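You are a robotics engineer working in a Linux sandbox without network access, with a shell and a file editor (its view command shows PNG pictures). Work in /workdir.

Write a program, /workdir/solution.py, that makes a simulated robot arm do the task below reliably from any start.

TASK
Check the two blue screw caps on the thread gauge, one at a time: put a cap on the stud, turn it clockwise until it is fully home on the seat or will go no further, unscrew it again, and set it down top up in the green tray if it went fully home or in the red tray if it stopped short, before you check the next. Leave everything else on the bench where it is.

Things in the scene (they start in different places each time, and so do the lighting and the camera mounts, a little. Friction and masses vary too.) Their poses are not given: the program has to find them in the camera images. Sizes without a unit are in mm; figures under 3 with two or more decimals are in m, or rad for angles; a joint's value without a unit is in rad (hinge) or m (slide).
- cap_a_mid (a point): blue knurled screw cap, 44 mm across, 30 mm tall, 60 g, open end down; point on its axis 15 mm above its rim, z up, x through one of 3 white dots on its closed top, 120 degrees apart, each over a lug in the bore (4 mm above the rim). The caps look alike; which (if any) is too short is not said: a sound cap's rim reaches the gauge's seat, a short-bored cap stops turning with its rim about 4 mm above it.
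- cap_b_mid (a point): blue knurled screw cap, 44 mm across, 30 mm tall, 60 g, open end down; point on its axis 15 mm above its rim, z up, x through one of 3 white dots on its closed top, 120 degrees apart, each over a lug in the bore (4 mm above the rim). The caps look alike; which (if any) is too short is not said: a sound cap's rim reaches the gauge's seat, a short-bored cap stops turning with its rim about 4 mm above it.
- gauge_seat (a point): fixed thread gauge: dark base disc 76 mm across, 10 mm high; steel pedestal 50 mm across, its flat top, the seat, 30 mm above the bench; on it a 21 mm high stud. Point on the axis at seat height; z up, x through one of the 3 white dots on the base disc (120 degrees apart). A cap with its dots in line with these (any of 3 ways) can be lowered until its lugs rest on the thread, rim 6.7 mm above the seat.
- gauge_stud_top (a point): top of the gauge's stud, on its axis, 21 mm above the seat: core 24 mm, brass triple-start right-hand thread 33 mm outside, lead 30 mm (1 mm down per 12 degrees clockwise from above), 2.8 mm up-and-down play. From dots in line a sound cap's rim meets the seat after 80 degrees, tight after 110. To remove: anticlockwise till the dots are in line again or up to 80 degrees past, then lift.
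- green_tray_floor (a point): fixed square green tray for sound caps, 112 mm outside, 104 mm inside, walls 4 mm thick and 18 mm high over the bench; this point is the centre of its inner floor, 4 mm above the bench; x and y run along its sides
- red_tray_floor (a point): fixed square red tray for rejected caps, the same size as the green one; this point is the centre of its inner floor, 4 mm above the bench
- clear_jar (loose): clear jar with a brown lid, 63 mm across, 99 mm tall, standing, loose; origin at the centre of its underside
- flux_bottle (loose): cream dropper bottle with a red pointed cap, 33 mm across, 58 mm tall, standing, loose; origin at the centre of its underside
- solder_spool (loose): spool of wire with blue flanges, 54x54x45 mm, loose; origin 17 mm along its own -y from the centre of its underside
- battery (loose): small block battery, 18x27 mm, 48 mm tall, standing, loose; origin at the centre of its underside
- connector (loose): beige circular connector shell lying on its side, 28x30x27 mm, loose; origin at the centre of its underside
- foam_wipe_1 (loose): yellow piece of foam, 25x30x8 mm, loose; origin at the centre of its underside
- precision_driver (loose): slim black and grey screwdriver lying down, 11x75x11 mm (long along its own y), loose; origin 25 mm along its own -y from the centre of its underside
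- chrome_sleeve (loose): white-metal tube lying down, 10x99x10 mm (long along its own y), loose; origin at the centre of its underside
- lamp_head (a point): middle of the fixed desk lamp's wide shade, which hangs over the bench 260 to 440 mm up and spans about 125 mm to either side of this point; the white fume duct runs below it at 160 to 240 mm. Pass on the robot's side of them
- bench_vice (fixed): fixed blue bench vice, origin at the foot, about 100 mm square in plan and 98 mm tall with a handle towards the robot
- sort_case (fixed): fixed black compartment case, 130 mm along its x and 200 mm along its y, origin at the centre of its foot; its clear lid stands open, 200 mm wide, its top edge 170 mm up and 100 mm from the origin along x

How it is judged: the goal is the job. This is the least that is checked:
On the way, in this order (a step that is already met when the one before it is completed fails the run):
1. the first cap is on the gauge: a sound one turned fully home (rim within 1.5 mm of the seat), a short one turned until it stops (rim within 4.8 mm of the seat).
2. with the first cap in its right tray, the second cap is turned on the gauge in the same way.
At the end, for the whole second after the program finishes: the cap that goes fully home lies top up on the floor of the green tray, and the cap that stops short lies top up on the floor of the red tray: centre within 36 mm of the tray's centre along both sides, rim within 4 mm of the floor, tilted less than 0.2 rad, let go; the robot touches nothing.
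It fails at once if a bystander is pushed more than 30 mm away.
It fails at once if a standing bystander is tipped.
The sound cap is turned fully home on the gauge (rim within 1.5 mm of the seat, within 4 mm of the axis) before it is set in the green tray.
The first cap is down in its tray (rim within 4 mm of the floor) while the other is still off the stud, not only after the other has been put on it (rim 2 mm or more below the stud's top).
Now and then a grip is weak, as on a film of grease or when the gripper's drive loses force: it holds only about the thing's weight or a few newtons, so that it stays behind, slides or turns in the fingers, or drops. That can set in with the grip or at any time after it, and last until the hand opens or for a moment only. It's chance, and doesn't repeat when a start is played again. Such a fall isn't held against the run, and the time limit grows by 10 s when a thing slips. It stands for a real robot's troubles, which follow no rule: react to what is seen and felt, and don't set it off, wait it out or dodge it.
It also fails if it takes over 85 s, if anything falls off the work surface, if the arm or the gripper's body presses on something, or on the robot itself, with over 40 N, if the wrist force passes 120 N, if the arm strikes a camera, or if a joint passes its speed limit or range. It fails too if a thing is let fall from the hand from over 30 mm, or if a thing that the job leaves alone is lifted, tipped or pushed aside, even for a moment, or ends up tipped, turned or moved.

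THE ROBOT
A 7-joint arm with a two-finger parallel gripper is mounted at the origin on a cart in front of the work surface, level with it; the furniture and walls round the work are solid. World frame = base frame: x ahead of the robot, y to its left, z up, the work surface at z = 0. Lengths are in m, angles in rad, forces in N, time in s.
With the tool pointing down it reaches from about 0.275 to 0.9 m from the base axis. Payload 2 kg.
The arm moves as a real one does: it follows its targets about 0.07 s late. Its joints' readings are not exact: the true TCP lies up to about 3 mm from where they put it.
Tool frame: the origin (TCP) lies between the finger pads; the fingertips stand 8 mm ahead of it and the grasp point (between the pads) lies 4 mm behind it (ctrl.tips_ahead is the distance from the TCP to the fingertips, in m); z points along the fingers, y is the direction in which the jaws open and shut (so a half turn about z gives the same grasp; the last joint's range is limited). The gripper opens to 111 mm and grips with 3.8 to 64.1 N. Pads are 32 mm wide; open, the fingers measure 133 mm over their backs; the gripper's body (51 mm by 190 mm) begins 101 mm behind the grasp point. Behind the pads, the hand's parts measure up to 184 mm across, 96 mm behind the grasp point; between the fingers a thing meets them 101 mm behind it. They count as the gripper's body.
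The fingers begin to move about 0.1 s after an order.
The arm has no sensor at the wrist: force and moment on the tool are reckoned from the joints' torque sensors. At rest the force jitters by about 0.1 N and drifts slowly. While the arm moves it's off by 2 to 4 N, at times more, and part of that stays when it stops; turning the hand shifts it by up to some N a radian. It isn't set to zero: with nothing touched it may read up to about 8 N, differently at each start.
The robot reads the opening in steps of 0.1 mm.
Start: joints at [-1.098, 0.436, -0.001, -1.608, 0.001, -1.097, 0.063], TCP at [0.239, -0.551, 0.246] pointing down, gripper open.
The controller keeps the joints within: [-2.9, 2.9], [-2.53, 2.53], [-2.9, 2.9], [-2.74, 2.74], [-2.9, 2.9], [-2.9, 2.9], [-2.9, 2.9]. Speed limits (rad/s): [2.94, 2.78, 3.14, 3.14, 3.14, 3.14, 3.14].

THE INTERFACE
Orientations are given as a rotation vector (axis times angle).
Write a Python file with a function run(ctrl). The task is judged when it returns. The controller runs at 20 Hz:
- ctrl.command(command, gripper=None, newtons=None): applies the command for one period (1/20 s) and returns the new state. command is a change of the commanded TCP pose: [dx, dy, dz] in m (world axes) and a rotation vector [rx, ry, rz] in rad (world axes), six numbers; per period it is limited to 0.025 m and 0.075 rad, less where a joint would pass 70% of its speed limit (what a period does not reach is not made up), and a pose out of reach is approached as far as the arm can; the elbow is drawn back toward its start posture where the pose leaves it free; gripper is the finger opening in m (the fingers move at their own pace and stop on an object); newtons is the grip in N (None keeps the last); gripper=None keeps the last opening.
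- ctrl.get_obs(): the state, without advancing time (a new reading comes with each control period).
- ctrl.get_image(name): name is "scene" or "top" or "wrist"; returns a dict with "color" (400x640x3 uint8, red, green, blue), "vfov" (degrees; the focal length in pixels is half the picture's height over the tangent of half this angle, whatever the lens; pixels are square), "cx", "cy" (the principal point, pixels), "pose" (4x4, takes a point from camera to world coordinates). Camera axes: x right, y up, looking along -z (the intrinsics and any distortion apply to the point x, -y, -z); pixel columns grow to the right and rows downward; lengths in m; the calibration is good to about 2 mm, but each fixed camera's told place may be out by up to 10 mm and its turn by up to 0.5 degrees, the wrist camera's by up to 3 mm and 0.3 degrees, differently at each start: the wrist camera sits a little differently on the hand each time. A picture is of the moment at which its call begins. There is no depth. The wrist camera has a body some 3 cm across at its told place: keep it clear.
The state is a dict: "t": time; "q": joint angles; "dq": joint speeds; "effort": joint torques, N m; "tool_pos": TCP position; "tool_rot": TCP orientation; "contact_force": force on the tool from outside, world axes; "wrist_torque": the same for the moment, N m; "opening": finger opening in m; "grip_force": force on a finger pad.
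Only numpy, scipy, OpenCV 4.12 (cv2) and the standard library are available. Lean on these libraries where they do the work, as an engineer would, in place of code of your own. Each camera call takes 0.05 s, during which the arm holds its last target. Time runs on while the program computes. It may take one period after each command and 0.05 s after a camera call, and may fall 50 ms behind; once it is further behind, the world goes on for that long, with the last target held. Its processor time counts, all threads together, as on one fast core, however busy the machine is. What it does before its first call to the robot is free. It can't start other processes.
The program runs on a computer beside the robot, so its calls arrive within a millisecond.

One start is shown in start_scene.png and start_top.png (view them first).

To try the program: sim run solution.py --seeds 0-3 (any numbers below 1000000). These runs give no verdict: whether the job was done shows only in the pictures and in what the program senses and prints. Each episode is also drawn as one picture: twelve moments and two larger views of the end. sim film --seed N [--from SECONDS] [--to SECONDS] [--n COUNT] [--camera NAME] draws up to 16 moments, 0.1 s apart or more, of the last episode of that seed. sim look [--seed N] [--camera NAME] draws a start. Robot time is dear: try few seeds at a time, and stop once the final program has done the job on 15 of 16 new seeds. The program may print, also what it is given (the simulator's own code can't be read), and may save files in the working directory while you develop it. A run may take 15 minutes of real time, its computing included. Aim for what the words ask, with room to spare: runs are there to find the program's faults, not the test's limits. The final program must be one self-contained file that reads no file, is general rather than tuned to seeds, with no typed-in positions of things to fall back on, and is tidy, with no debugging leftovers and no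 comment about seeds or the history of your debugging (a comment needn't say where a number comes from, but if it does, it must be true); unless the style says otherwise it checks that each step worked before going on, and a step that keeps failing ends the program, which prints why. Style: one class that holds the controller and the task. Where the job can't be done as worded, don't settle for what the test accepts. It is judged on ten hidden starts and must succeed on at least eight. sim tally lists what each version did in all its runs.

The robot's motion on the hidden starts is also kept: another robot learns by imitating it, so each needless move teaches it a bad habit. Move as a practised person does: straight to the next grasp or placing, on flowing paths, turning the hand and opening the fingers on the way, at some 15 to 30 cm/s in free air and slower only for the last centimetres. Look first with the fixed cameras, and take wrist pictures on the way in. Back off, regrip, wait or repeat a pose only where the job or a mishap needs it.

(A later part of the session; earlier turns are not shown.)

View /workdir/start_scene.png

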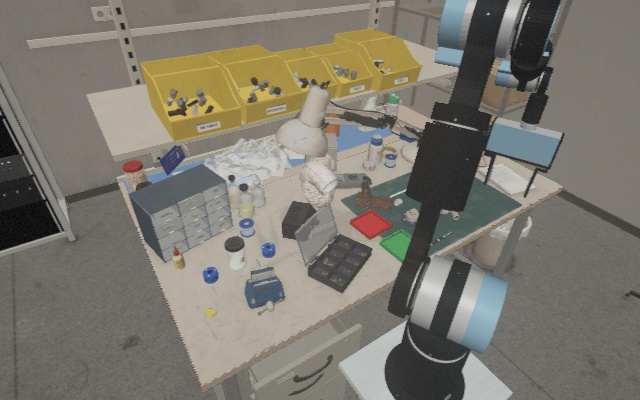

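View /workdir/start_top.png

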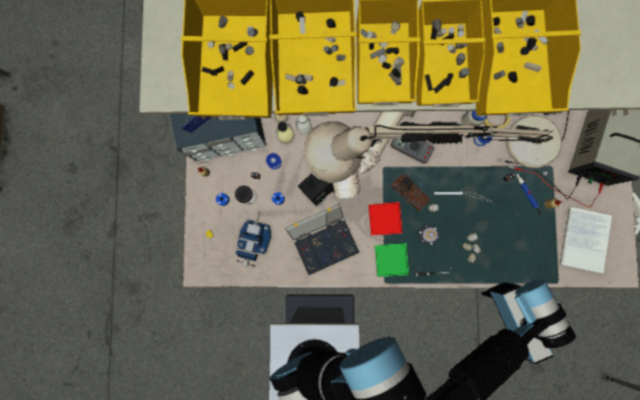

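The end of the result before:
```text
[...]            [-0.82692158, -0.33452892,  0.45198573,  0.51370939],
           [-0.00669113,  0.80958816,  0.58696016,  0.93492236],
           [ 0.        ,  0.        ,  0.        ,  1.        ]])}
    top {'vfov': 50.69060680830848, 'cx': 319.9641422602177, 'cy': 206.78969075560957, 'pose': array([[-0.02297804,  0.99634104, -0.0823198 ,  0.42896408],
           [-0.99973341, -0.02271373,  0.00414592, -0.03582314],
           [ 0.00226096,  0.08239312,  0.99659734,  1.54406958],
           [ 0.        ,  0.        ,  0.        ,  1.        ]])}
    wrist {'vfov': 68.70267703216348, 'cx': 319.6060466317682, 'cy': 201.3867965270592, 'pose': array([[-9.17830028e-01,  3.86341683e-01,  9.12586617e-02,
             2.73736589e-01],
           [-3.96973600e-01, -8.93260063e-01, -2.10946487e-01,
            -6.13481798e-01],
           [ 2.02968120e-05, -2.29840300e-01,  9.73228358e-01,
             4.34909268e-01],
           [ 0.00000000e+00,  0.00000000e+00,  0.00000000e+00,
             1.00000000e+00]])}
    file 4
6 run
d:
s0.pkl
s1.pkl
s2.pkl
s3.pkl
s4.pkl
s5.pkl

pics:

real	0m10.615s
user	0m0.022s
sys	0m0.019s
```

```bash
cd /workdir; cat > v.py <<'E'
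import numpy as np, cv2, pickle,glob
def proj(d,P):
    T=d['pose'];q=(np.asarray(P)-T[:3,3])@T[:3,:3];f=200/np.tan(np.radians(d['vfov'])/2)
    return np.stack([d['cx']+f*q[...,0]/-q[...,2],d['cy']-f*q[...,1]/-q[...,2]],-1)
def ortho(d,z=0,x=(0.25,0.9),y=(-0.65,0.55),s=0.00125):
    X,Y=np.meshgrid(np.arange(x[1],x[0],-s),np.arange(y[1],y[0],-s),indexing='ij')
    uv=proj(d,np.stack([X,Y,X*0+z],-1)).astype(np.float32)
    return cv2.remap(d['color'],uv[...,0],uv[...,1],cv2.INTER_CUBIC)[...,::-1].copy()
if __name__=='__main__':
    D=[pickle.load(open(f'd/s{i}.pkl','rb')) for i in range(6)]
    I=[ortho(d['top']) for d in D]
    cv2.imwrite('o.png',np.vstack([np.hstack(I[i:i+2]) for i in (0,2,4)]))
    I=[cv2.resize(d['scene']['color'][90:350,120:520,::-1],None,fx=2.4,fy=2.4,interpolation=cv2.INTER_CUBIC) for d in D]
    cv2.imwrite('o2.png',np.vstack([np.hstack(I[i:i+2]) for i in (0,2,4)]))
E
python3 v.py; sim look --seed 0 --camera wrist; ls pics
```

View /workdir/o.png

View /workdir/o2.png

```text
picture: /workdir/pics/look_1.png
look_1.png
```

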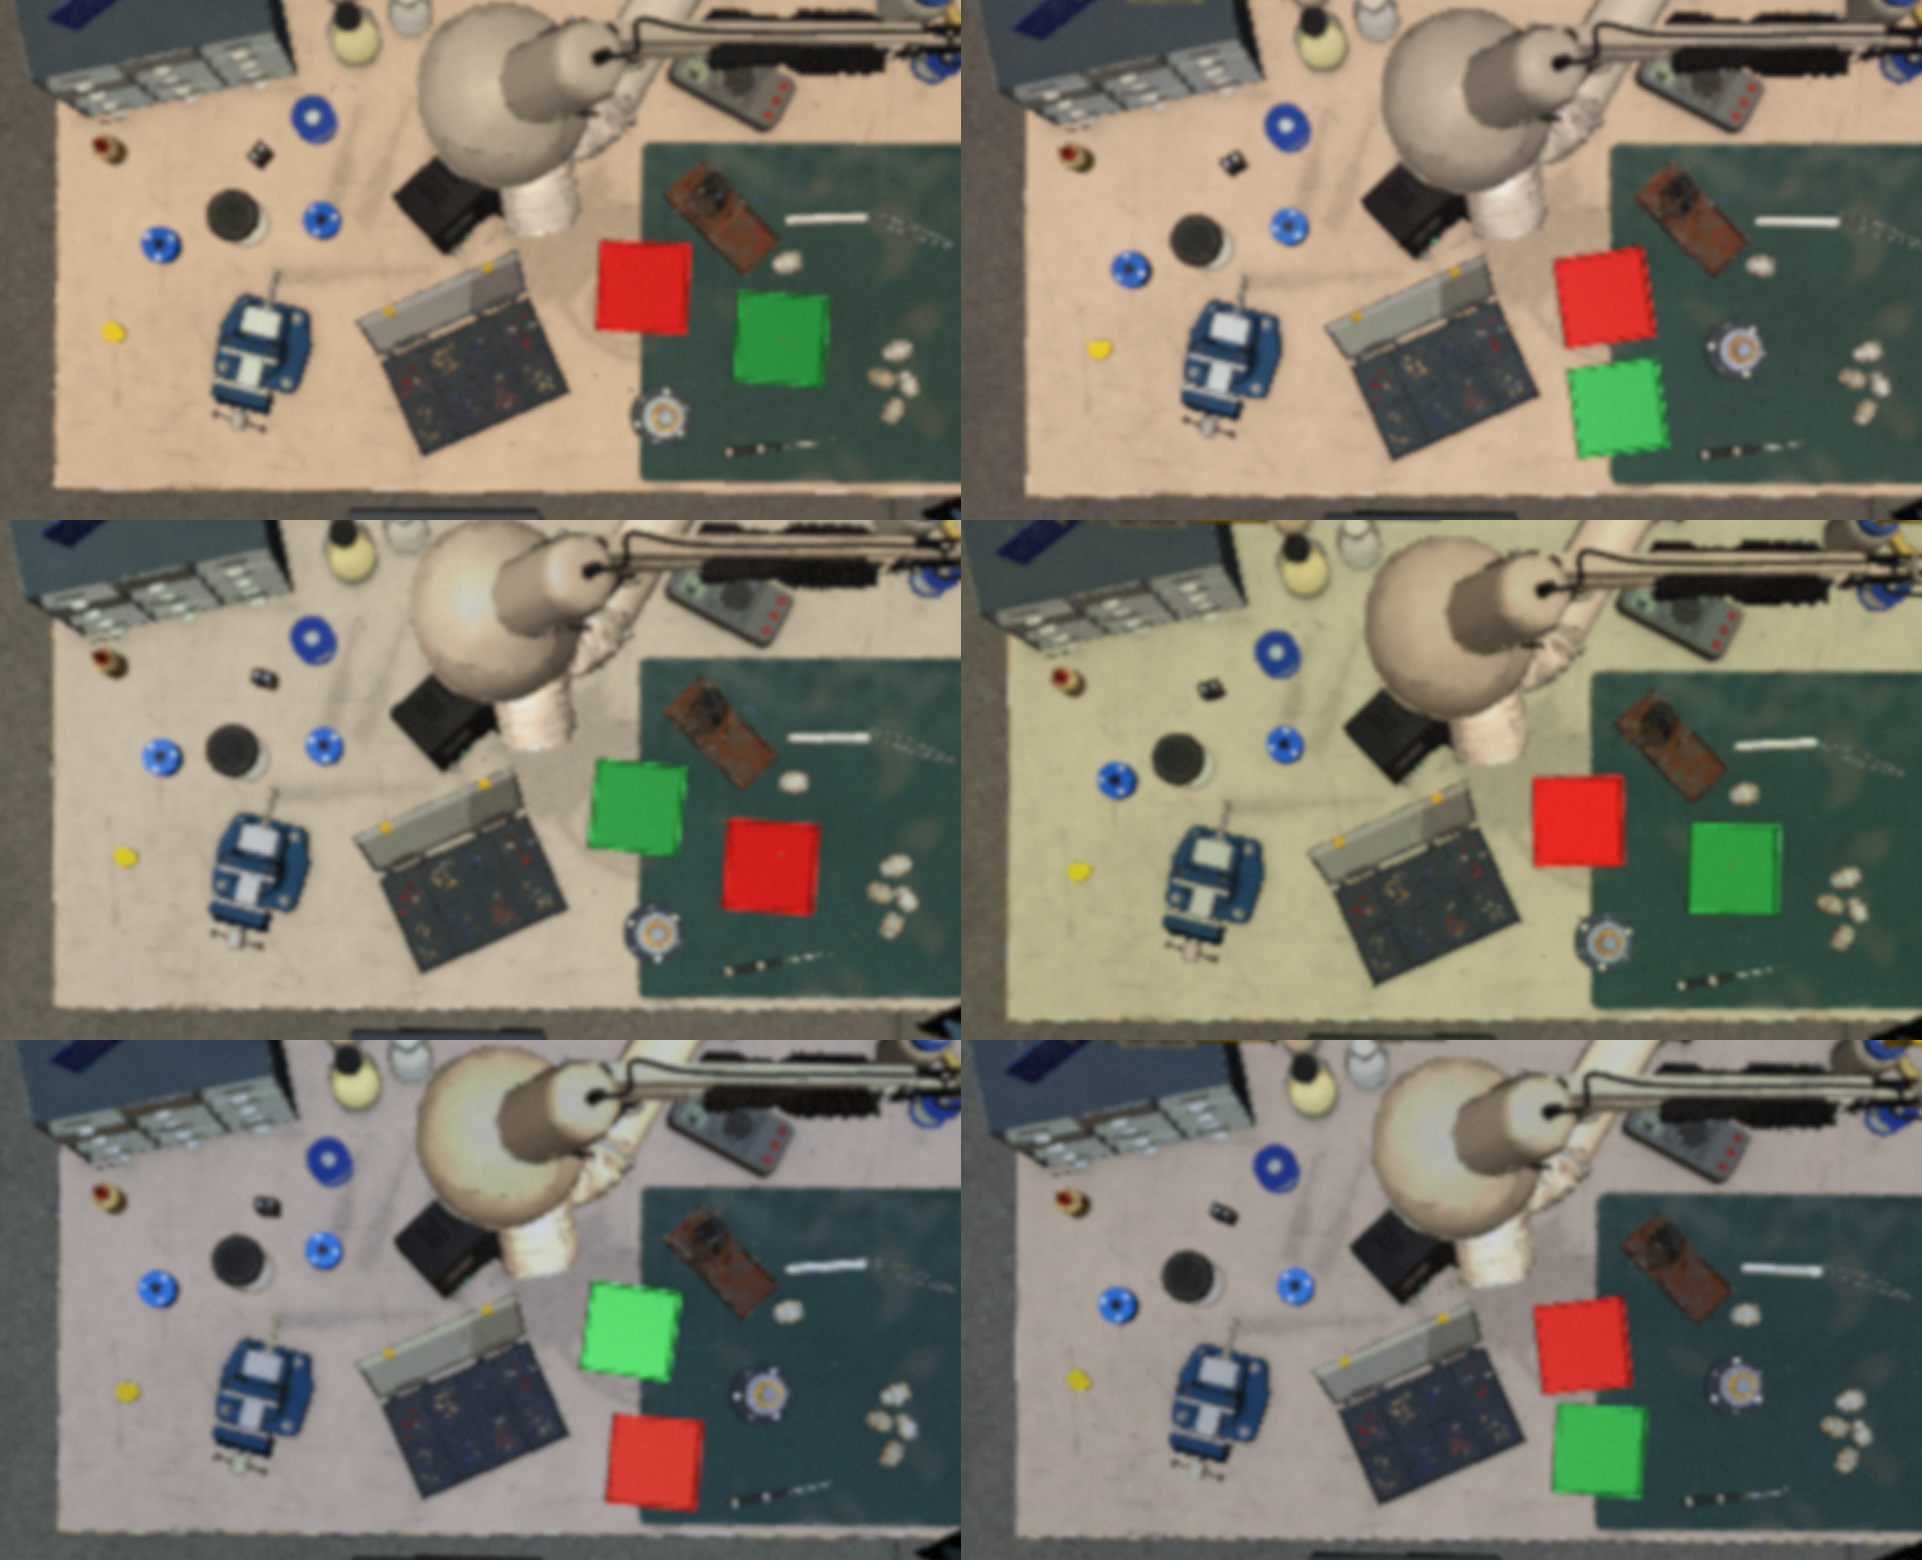

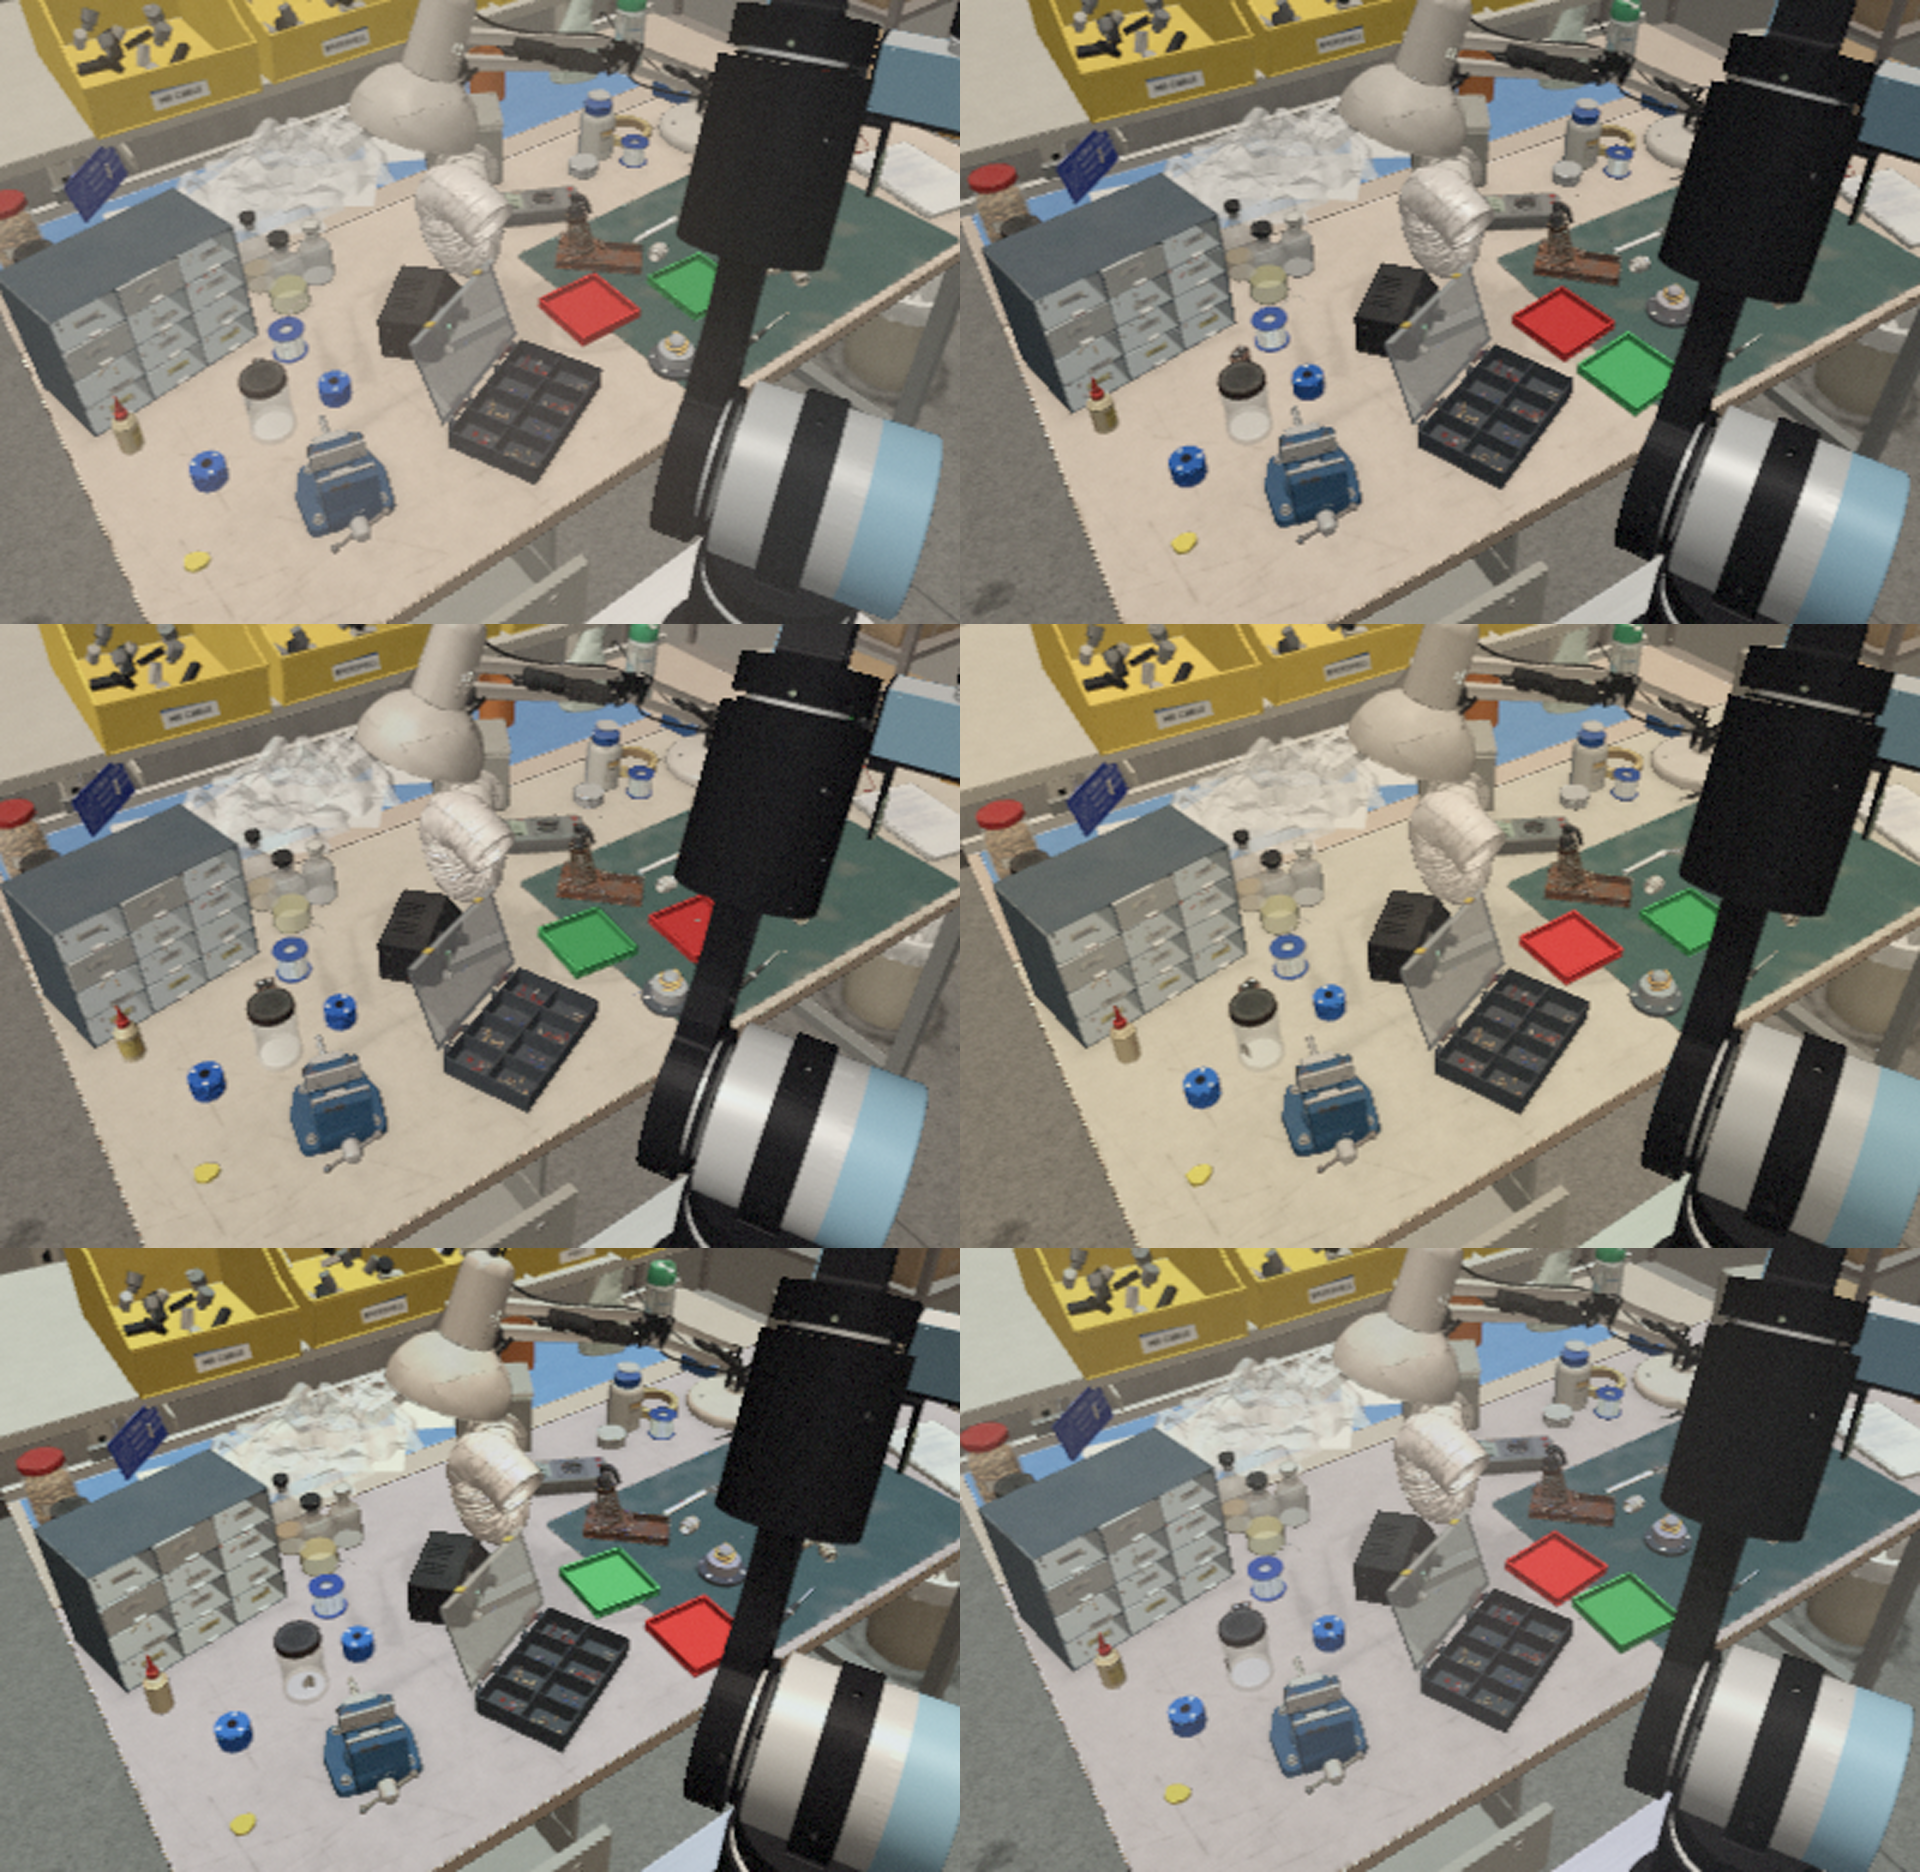

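```bash
cd /workdir; cat > ex1.py <<'E'
import numpy as np, cv2, pickle
from scipy.spatial.transform import Rotation as R
def down(y): return R.from_euler('z',y)*R.from_euler('x',np.pi)
def run(ctrl):
    o=ctrl.get_obs(); S=dict(p=o['tool_pos'].copy(),r=R.from_rotvec(o['tool_rot']));L=[];I=[]
    def step(p,r,g=None,n=None):
        o=ctrl.command(np.r_[p-S['p'],(r*S['r'].inv()).as_rotvec()],g,n);S['p']=p;S['r']=r;L.append((p,r.as_rotvec(),o));return o
    def go(p,y,T,g=None,n=None):
        p0,r0=S['p'],S['r'];dr=(down(np.radians(y))*r0.inv()).as_rotvec();N=int(T*20)
        for i in range(1,N+1):
            s=i/N;s=s*s*(3-2*s);step(p0+(np.array(p)-p0)*s,R.from_rotvec(dr*s)*r0,g,n)
            if i==N//2: snap()
        for i in range(5): step(S['p'],S['r'])
        snap()
    def snap():
        o=ctrl.get_obs();I.append((o,ctrl.get_image('wrist')))
    go([.38,-.275,.2],-30,2,.07)
    go([.38,-.275,.09],-30,1)
    go([.38,-.275,.09],50,1.6)
    go([.38,-.275,.21],0,1.2)
    go([.42,.25,.21],-30,3)
    go([.595,.345,.16],-45,1.5)
    go([.595,.345,.06],-45,1.2)
    pickle.dump((L,I),open('/workdir/d/ex1.pkl','wb'))
E
sim run ex1.py --seeds 0; cat > v2.py <<'E'
import numpy as np, cv2, pickle
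from scipy.spatial.transform import Rotation as R
np.set_printoptions(precision=2,suppress=True,linewidth=200)
L,I=pickle.load(open('d/ex1.pkl','rb'))
J=[I[i][1]['color'][...,::-1] for i in (0,1,2,3,4,5,8,10,11,12,13,9)]
cv2.imwrite('o.png',np.vstack([np.hstack(J[i:i+3]) for i in (0,3,6,9)]))
for p,r,o in L[::4]: print(round(o['t'],2),p*1e3,(o['tool_pos']-p)*1e3,np.degrees((R.from_rotvec(o['tool_rot'])*R.from_rotvec(r).inv()).as_rotvec()),o['contact_force'],o['wrist_torque'],round(o['opening'],4),o['q'][[0,2,6]])
E
python3 v2.py; for s in 6 7 8 9 10 11 12 13 14 15 16 17; do sim look --seed $s --camera top; done
```

View /workdir/o.png

```text
seed 0: ran (15.25 s)
  peaks (forces smoothed over 0.04 s; joint_speed as a share of its limit): {'wrist_N': 2.15, 'joint_speed': 0.36}
seed 0 drawn, picture: /workdir/pics/film_7_0.png
1 run
0.05 [ 238.86 -549.99  246.37] [-0.25 -0.51  0.09] [-0.   -0.   -0.07] [ 2.19  2.93 -4.95] [ 0.48 -0.15  0.13] 0.1111 [-1.1  -0.    0.06]
0.25 [ 244.68 -538.66  244.46] [-3.85 -6.24  0.81] [-0.03 -0.   -0.84] [ 0.84  1.59 -5.18] [0.3  0.07 0.1 ] 0.0802 [-1.09 -0.    0.06]
0.45 [ 256.86 -514.94  240.46] [-4.56 -8.41  1.47] [-0.01 -0.01 -1.14] [ 0.74  1.61 -5.27] [0.25 0.13 0.09] 0.0702 [-1.06  0.01  0.05]
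0.65 [ 273.7  -482.12  234.92] [ -5.33 -10.42   2.14] [-0.02 -0.02 -1.4 ] [ 0.89  2.66 -4.68] [0.4  0.05 0.11] 0.07 [-1.02  0.02  0.03]
0.85 [ 293.51 -443.51  228.41] [ -6.05 -11.72   2.53] [-0.03 -0.03 -1.58] [ 0.48  2.73 -4.45] [0.43 0.12 0.12] 0.07 [-0.96  0.03  0.02]
1.1 [ 314.6  -402.43  221.49] [-2.87 -5.92  2.48] [ 0.02 -0.05 -0.88] [-0.63  3.28 -5.05] [0.4  0.35 0.12] 0.07 [-0.89  0.05  0.01]
1.3 [ 335.26 -362.17  214.7 ] [ -7.3  -13.14   1.88] [-0.    0.03 -1.77] [-2.17  2.52 -4.51] [0.33 0.51 0.16] 0.07 [-0.83  0.07  0.01]
1.5 [ 353.8  -326.05  208.61] [ -5.32 -10.57   2.19] [-0.04 -0.04 -1.35] [-1.87  3.51 -5.48] [0.41 0.55 0.19] 0.07 [-0.76  0.09  0.01]
1.7 [ 368.52 -297.36  203.77] [-3.83 -7.67  1.65] [-0.03 -0.03 -0.98] [-2.85  2.89 -5.68] [0.3  0.72 0.18] 0.07 [-0.7   0.1   0.01]
1.9 [ 377.73 -279.42  200.74] [-1.92 -3.93  0.77] [-0.01 -0.01 -0.49] [-2.18  2.68 -5.86] [0.23 0.61 0.15] 0.07 [-0.65  0.11  0.01]
2.1 [ 380. -275.  200.] [0.62 0.33 0.36] [-0.07 -0.01  0.17] [-2.48  3.26 -6.45] [0.33 0.68 0.2 ] 0.07 [-0.63  0.1   0.01]
2.3 [ 380. -275.  200.] [-0.91 -0.68  0.35] [-0.06 -0.   -0.07] [-3.13  3.6  -6.47] [0.41 0.75 0.22] 0.07 [-0.62  0.08  0.01]
2.55 [ 380.   -275.    188.56] [ 1.2  -1.27  7.23] [-0.16 -0.22 -0.03] [-2.58  2.92 -5.08] [0.33 0.68 0.2 ] 0.07 [-0.61  0.07  0.  ]
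2.75 [ 380.   -275.    161.28] [ 0.24 -0.34  9.68] [-0.05 -0.06 -0.01] [-3.19  2.47 -5.15] [0.22 0.73 0.18] 0.07 [-0.59  0.06  0.  ]
3.0 [ 380.   -275.    128.72] [-0.67  0.47  8.38] [0.11 0.18 0.02] [-2.55  2.94 -4.3 ] [0.36 0.6  0.18] 0.07 [-0.58  0.04  0.  ]
3.2 [ 380.   -275.    101.44] [-0.12 -0.09  7.26] [-0.    0.02 -0.  ] [-2.85  2.12 -5.55] [0.21 0.65 0.17] 0.07 [-0.57  0.03 -0.  ]
3.4 [ 380. -275.   90.] [-0.76  0.41 -0.06] [0.1  0.17 0.  ] [-3.59  2.43 -5.28] [0.28 0.76 0.19] 0.07 [-0.56  0.02 -0.  ]
3.6 [ 380. -275.   90.] [-0.8   0.37 -0.43] [ 0.04  0.08 -0.  ] [-4.02  2.73 -5.02] [0.3  0.85 0.22] 0.07 [-0.56  0.02 -0.01]
3.85 [ 380. -275.   90.] [ 0.04 -0.07  0.4 ] [-0.04 -0.04 -1.13] [-4.1   2.41 -5.21] [0.23 0.89 0.21] 0.07 [-0.55  0.01 -0.03]
4.05 [ 380. -275.   90.] [ 0.7  -0.08  0.26] [-0.03 -0.03 -2.88] [-4.76  3.1  -5.3 ] [0.35 0.98 0.27] 0.07 [-0.57  0.03 -0.12]
4.25 [ 380. -275.   90.] [ 0.63 -0.1   0.33] [-0.03 -0.05 -4.04] [-4.24  1.45 -4.98] [0.04 0.85 0.21] 0.07 [-0.6   0.07 -0.28]
4.45 [ 380. -275.   90.] [ 0.57 -0.2   0.38] [-0.02 -0.06 -4.64] [-6.17 -0.23 -6.3 ] [-0.34  1.15  0.27] 0.07 [-0.64  0.12 -0.49]
4.7 [ 380. -275.   90.] [ 0.27 -0.65  0.42] [-0.05 -0.04 -4.59] [-7.59 -1.78 -4.87] [-0.53  1.28  0.35] 0.07 [-0.68  0.17 -0.71]
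4.9 [ 380. -275.   90.] [ 0.56 -0.23  0.38] [-0.01 -0.07 -4.05] [-7.65 -3.73 -5.69] [-0.9   1.26  0.41] 0.07 [-0.72  0.21 -0.93]
5.1 [ 380. -275.   90.] [ 0.43 -0.5   0.41] [-0.01 -0.08 -2.92] [-7.85 -5.43 -5.38] [-1.14  1.21  0.45] 0.07 [-0.74  0.24 -1.11]
5.3 [ 380. -275.   90.] [ 0.46 -0.51  0.42] [-0.01 -0.08 -1.14] [-7.24 -6.44 -5.24] [-1.31  1.13  0.47] 0.07 [-0.74  0.25 -1.22]
5.5 [ 380. -275.   90.] [-0.29 -0.52  0.87] [-0.06 -0.06 -0.05] [-7.42 -6.71 -5.28] [-1.35  1.11  0.46] 0.07 [-0.73  0.23 -1.26]
5.75 [ 380.   -275.     92.36] [ 0.43  0.35 -1.94] [-0.   -0.05  0.8 ] [-6.99 -6.69 -5.44] [-1.34  1.08  0.47] 0.07 [-0.71  0.21 -1.27]
5.95 [ 380.   -275.    108.75] [-1.04  0.11 -8.16] [0.14 0.15 2.48] [-6.66 -6.23 -6.65] [-1.32  1.02  0.44] 0.07 [-0.68  0.17 -1.22]
6.15 [ 380.   -275.    135.14] [-0.33 -0.09 -9.65] [0.05 0.06 3.58] [-6.84 -3.67 -6.09] [-0.89  1.09  0.37] 0.07 [-0.64  0.12 -1.09]
6.4 [ 380.   -275.    164.86] [ 0.75 -0.01 -8.57] [-0.07 -0.1   3.63] [-6.54 -2.58 -6.51] [-0.71  1.09  0.34] 0.07 [-0.59  0.06 -0.91]
6.6 [ 380.   -275.    191.25] [-0.01 -0.39 -7.78] [-0.02  0.    3.13] [-6.8  -1.52 -5.21] [-0.5   1.19  0.31] 0.07 [-0.55  0.   -0.73]
6.8 [ 380.   -275.    207.64] [ 0.62 -0.16 -3.17] [-0.07 -0.1   1.69] [-7.32  0.38 -5.72] [-0.21  1.33  0.34] 0.07 [-0.52 -0.03 -0.6 ]
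7.0 [ 380. -275.  210.] [ 0.58 -0.04  0.61] [-0.07 -0.1   0.09] [-6.96  1.05 -5.94] [-0.11  1.27  0.32] 0.07 [-0.51 -0.04 -0.56]
7.25 [ 380.03 -274.57  210.  ] [-0.37 -0.61  0.04] [-0.01 -0.01 -0.04] [-6.52  0.86 -5.87] [-0.1   1.18  0.3 ] 0.07 [-0.51 -0.05 -0.56]
7.45 [ 380.79 -264.67  210.  ] [-0.7  -5.19 -0.68] [0.05 0.12 0.1 ] [-5.86 -1.03 -6.09] [-0.43  1.09  0.27] 0.07 [-0.5  -0.05 -0.54]
7.65 [ 382.43 -243.11  210.  ] [-0.85 -7.68 -0.41] [0.04 0.07 0.37] [-5.08 -0.09 -5.63] [-0.23  0.94  0.23] 0.07 [-0.46 -0.05 -0.49]
7.85 [ 384.82 -211.74  210.  ] [ -1.04 -10.29  -0.08] [0.07 0.   0.46] [-4.91 -0.14 -5.04] [-0.23  0.92  0.22] 0.07 [-0.4  -0.05 -0.4 ]
8.05 [ 387.81 -172.45  210.  ] [ -1.67 -12.97   0.  ] [0.06 0.01 0.51] [-4.88  0.68 -5.22] [-0.12  0.92  0.23] 0.07 [-0.32 -0.05 -0.28]
8.25 [ 391.27 -127.08  210.  ] [ -1.75 -14.55   0.12] [ 0.06 -0.    0.63] [-6.19 -0.58 -4.66] [-0.27  1.16  0.27] 0.07 [-0.23 -0.03 -0.13]
8.45 [395.05 -77.52 210.  ] [ -1.83 -15.58   0.25] [ 0.06 -0.01  0.72] [-5.31  0.93 -4.79] [-0.04  1.    0.24] 0.07 [-0.13 -0.01  0.04]
8.65 [399.   -25.62 210.  ] [ -1.88 -16.02   0.35] [ 0.06 -0.02  0.79] [-5.19  0.48 -5.08] [-0.06  1.    0.24] 0.07 [-0.02  0.01  0.23]
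8.9 [402.99  26.74 210.  ] [ -2.25 -17.56   0.4 ] [ 0.03 -0.04  0.57] [-4.9  -0.28 -5.73] [-0.16  0.97  0.21] 0.07 [0.08 0.04 0.42]
9.1 [406.87  77.71 210.  ] [ -2.14 -15.38   0.82] [ 0.09 -0.14  0.8 ] [-4.76  1.36 -5.86] [-0.03  0.98  0.22] 0.07 [0.18 0.07 0.6 ]
9.3 [410.51 125.4  210.  ] [ -2.19 -13.98   0.72] [ 0.09 -0.1   0.79] [-3.67  1.63 -4.94] [0.1  0.78 0.19] 0.07 [0.27 0.09 0.76]
9.5 [413.75 167.97 210.  ] [ -2.11 -12.16   0.65] [ 0.1  -0.08  0.71] [-3.09  2.02 -6.3 ] [0.1  0.71 0.17] 0.07 [0.36 0.11 0.91]
9.7 [416.46 203.53 210.  ] [-1.98 -9.73  0.55] [ 0.1  -0.06  0.59] [-3.43  1.   -5.55] [-0.04  0.78  0.14] 0.07 [0.42 0.11 1.02]
9.9 [418.49 230.23 210.  ] [-1.93 -6.35  0.42] [ 0.1  -0.04  0.49] [-3.42  1.81 -4.26] [0.12 0.72 0.17] 0.07 [0.48 0.11 1.1 ]
10.1 [419.71 246.19 210.  ] [-1.46 -2.5   0.3 ] [ 0.07 -0.02  0.36] [-3.26  2.83 -4.3 ] [0.32 0.72 0.2 ] 0.07 [0.52 0.11 1.16]
10.3 [420. 250. 210.] [-0.1  -0.15 -0.02] [-0.05 -0.03  0.11] [-2.61  2.09 -4.96] [0.19 0.65 0.16] 0.07 [0.54 0.1  1.17]
10.5 [420. 250. 210.] [ 0.16 -0.91  0.29] [-0.03 -0.03 -0.08] [-2.78  2.44 -4.98] [0.26 0.68 0.18] 0.07 [0.54 0.08 1.17]
10.75 [428.5  254.62 207.57] [-4.42 -2.7   2.23] [ 0.03 -0.07  0.34] [-4.04  2.16 -4.46] [0.24 0.8  0.19] 0.07 [0.55 0.07 1.17]
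10.95 [450.7  266.66 201.23] [-7.72 -4.15  2.63] [ 0.02 -0.04  0.66] [-3.22  2.68 -5.71] [0.3  0.77 0.21] 0.07 [0.56 0.06 1.19]
11.15 [481.6  283.44 192.4 ] [-10.33  -4.9    2.17] [0.02 0.09 0.82] [-3.78  2.2  -5.82] [0.21 0.83 0.19] 0.07 [0.56 0.06 1.23]
11.4 [516.24 302.24 182.5 ] [-7.09 -2.16 -1.09] [-0.01  0.17  0.73] [-2.78  3.23 -6.01] [0.4 0.7 0.2] 0.07 [0.56 0.05 1.28]
11.6 [549.63 320.37 172.96] [-10.44  -4.31   3.43] [ 0.08 -0.02  0.88] [-2.17  3.49 -4.21] [0.46 0.57 0.2 ] 0.07 [0.55 0.05 1.32]
11.8 [576.8  335.12 165.2 ] [-7.95 -4.    0.29] [-0.06  0.14  0.6 ] [-0.59  3.43 -5.62] [0.45 0.36 0.16] 0.07 [0.55 0.05 1.36]
12.0 [592.77 343.79 160.64] [-3.64 -2.21 -1.14] [-0.09  0.13  0.25] [-0.33  2.96 -6.09] [0.37 0.35 0.14] 0.07 [0.55 0.05 1.39]
12.2 [595. 345. 160.] [-0.28 -0.14 -1.26] [-0.06  0.09 -0.01] [-1.04  2.84 -6.06] [0.37 0.43 0.15] 0.07 [0.55 0.06 1.4 ]
12.45 [595.   345.   159.49] [-0.03  0.01  0.92] [ 0.01 -0.02 -0.02] [-1.36  3.33 -5.58] [0.45 0.49 0.18] 0.07 [0.55 0.06 1.4 ]
12.65 [595.   345.   148.79] [0.6  0.63 7.15] [ 0.14 -0.16 -0.  ] [-0.93  3.82 -4.41] [0.52 0.4  0.18] 0.07 [0.55 0.06 1.4 ]
12.85 [595.   345.   128.36] [ 0.09 -0.28  7.22] [ 0.02 -0.   -0.03] [-0.59  3.55 -4.37] [0.51 0.29 0.17] 0.07 [0.55 0.05 1.4 ]
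13.1 [595.   345.   103.76] [-1.23 -0.62  3.15] [-0.12  0.22  0.02] [-0.76  3.33 -4.88] [0.48 0.3  0.16] 0.07 [0.55 0.05 1.4 ]
13.3 [595.   345.    80.56] [0.38 0.22 7.51] [ 0.04 -0.08  0.01] [-1.35  2.08 -5.14] [0.27 0.46 0.12] 0.07 [0.55 0.05 1.4 ]
13.5 [595.  345.   64.3] [-0.61 -0.32  2.77] [-0.06  0.1   0.01] [-2.46  3.93 -4.9 ] [0.57 0.61 0.23] 0.07 [0.55 0.05 1.4 ]
13.7 [595. 345.  60.] [-0.37 -0.24 -0.64] [-0.05  0.06  0.  ] [-1.68  2.92 -5.34] [0.38 0.51 0.16] 0.07 [0.55 0.05 1.4 ]
13.9 [595. 345.  60.] [-0.24 -0.34 -0.59] [-0.06  0.04 -0.  ] [-1.67  3.08 -4.94] [0.43 0.5  0.16] 0.07 [0.55 0.05 1.4 ]
picture: /workdir/pics/look_2.png
picture: /workdir/pics/look_3.png
picture: /workdir/pics/look_4.png
picture: /workdir/pics/look_5.png
picture: /workdir/pics/look_6.png
picture: /workdir/pics/look_7.png
picture: /workdir/pics/look_8.png
picture: /workdir/pics/look_9.png
picture: /workdir/pics/look_10.png
picture: /workdir/pics/look_11.png
picture: /workdir/pics/look_12.png
picture: /workdir/pics/look_13.png
```

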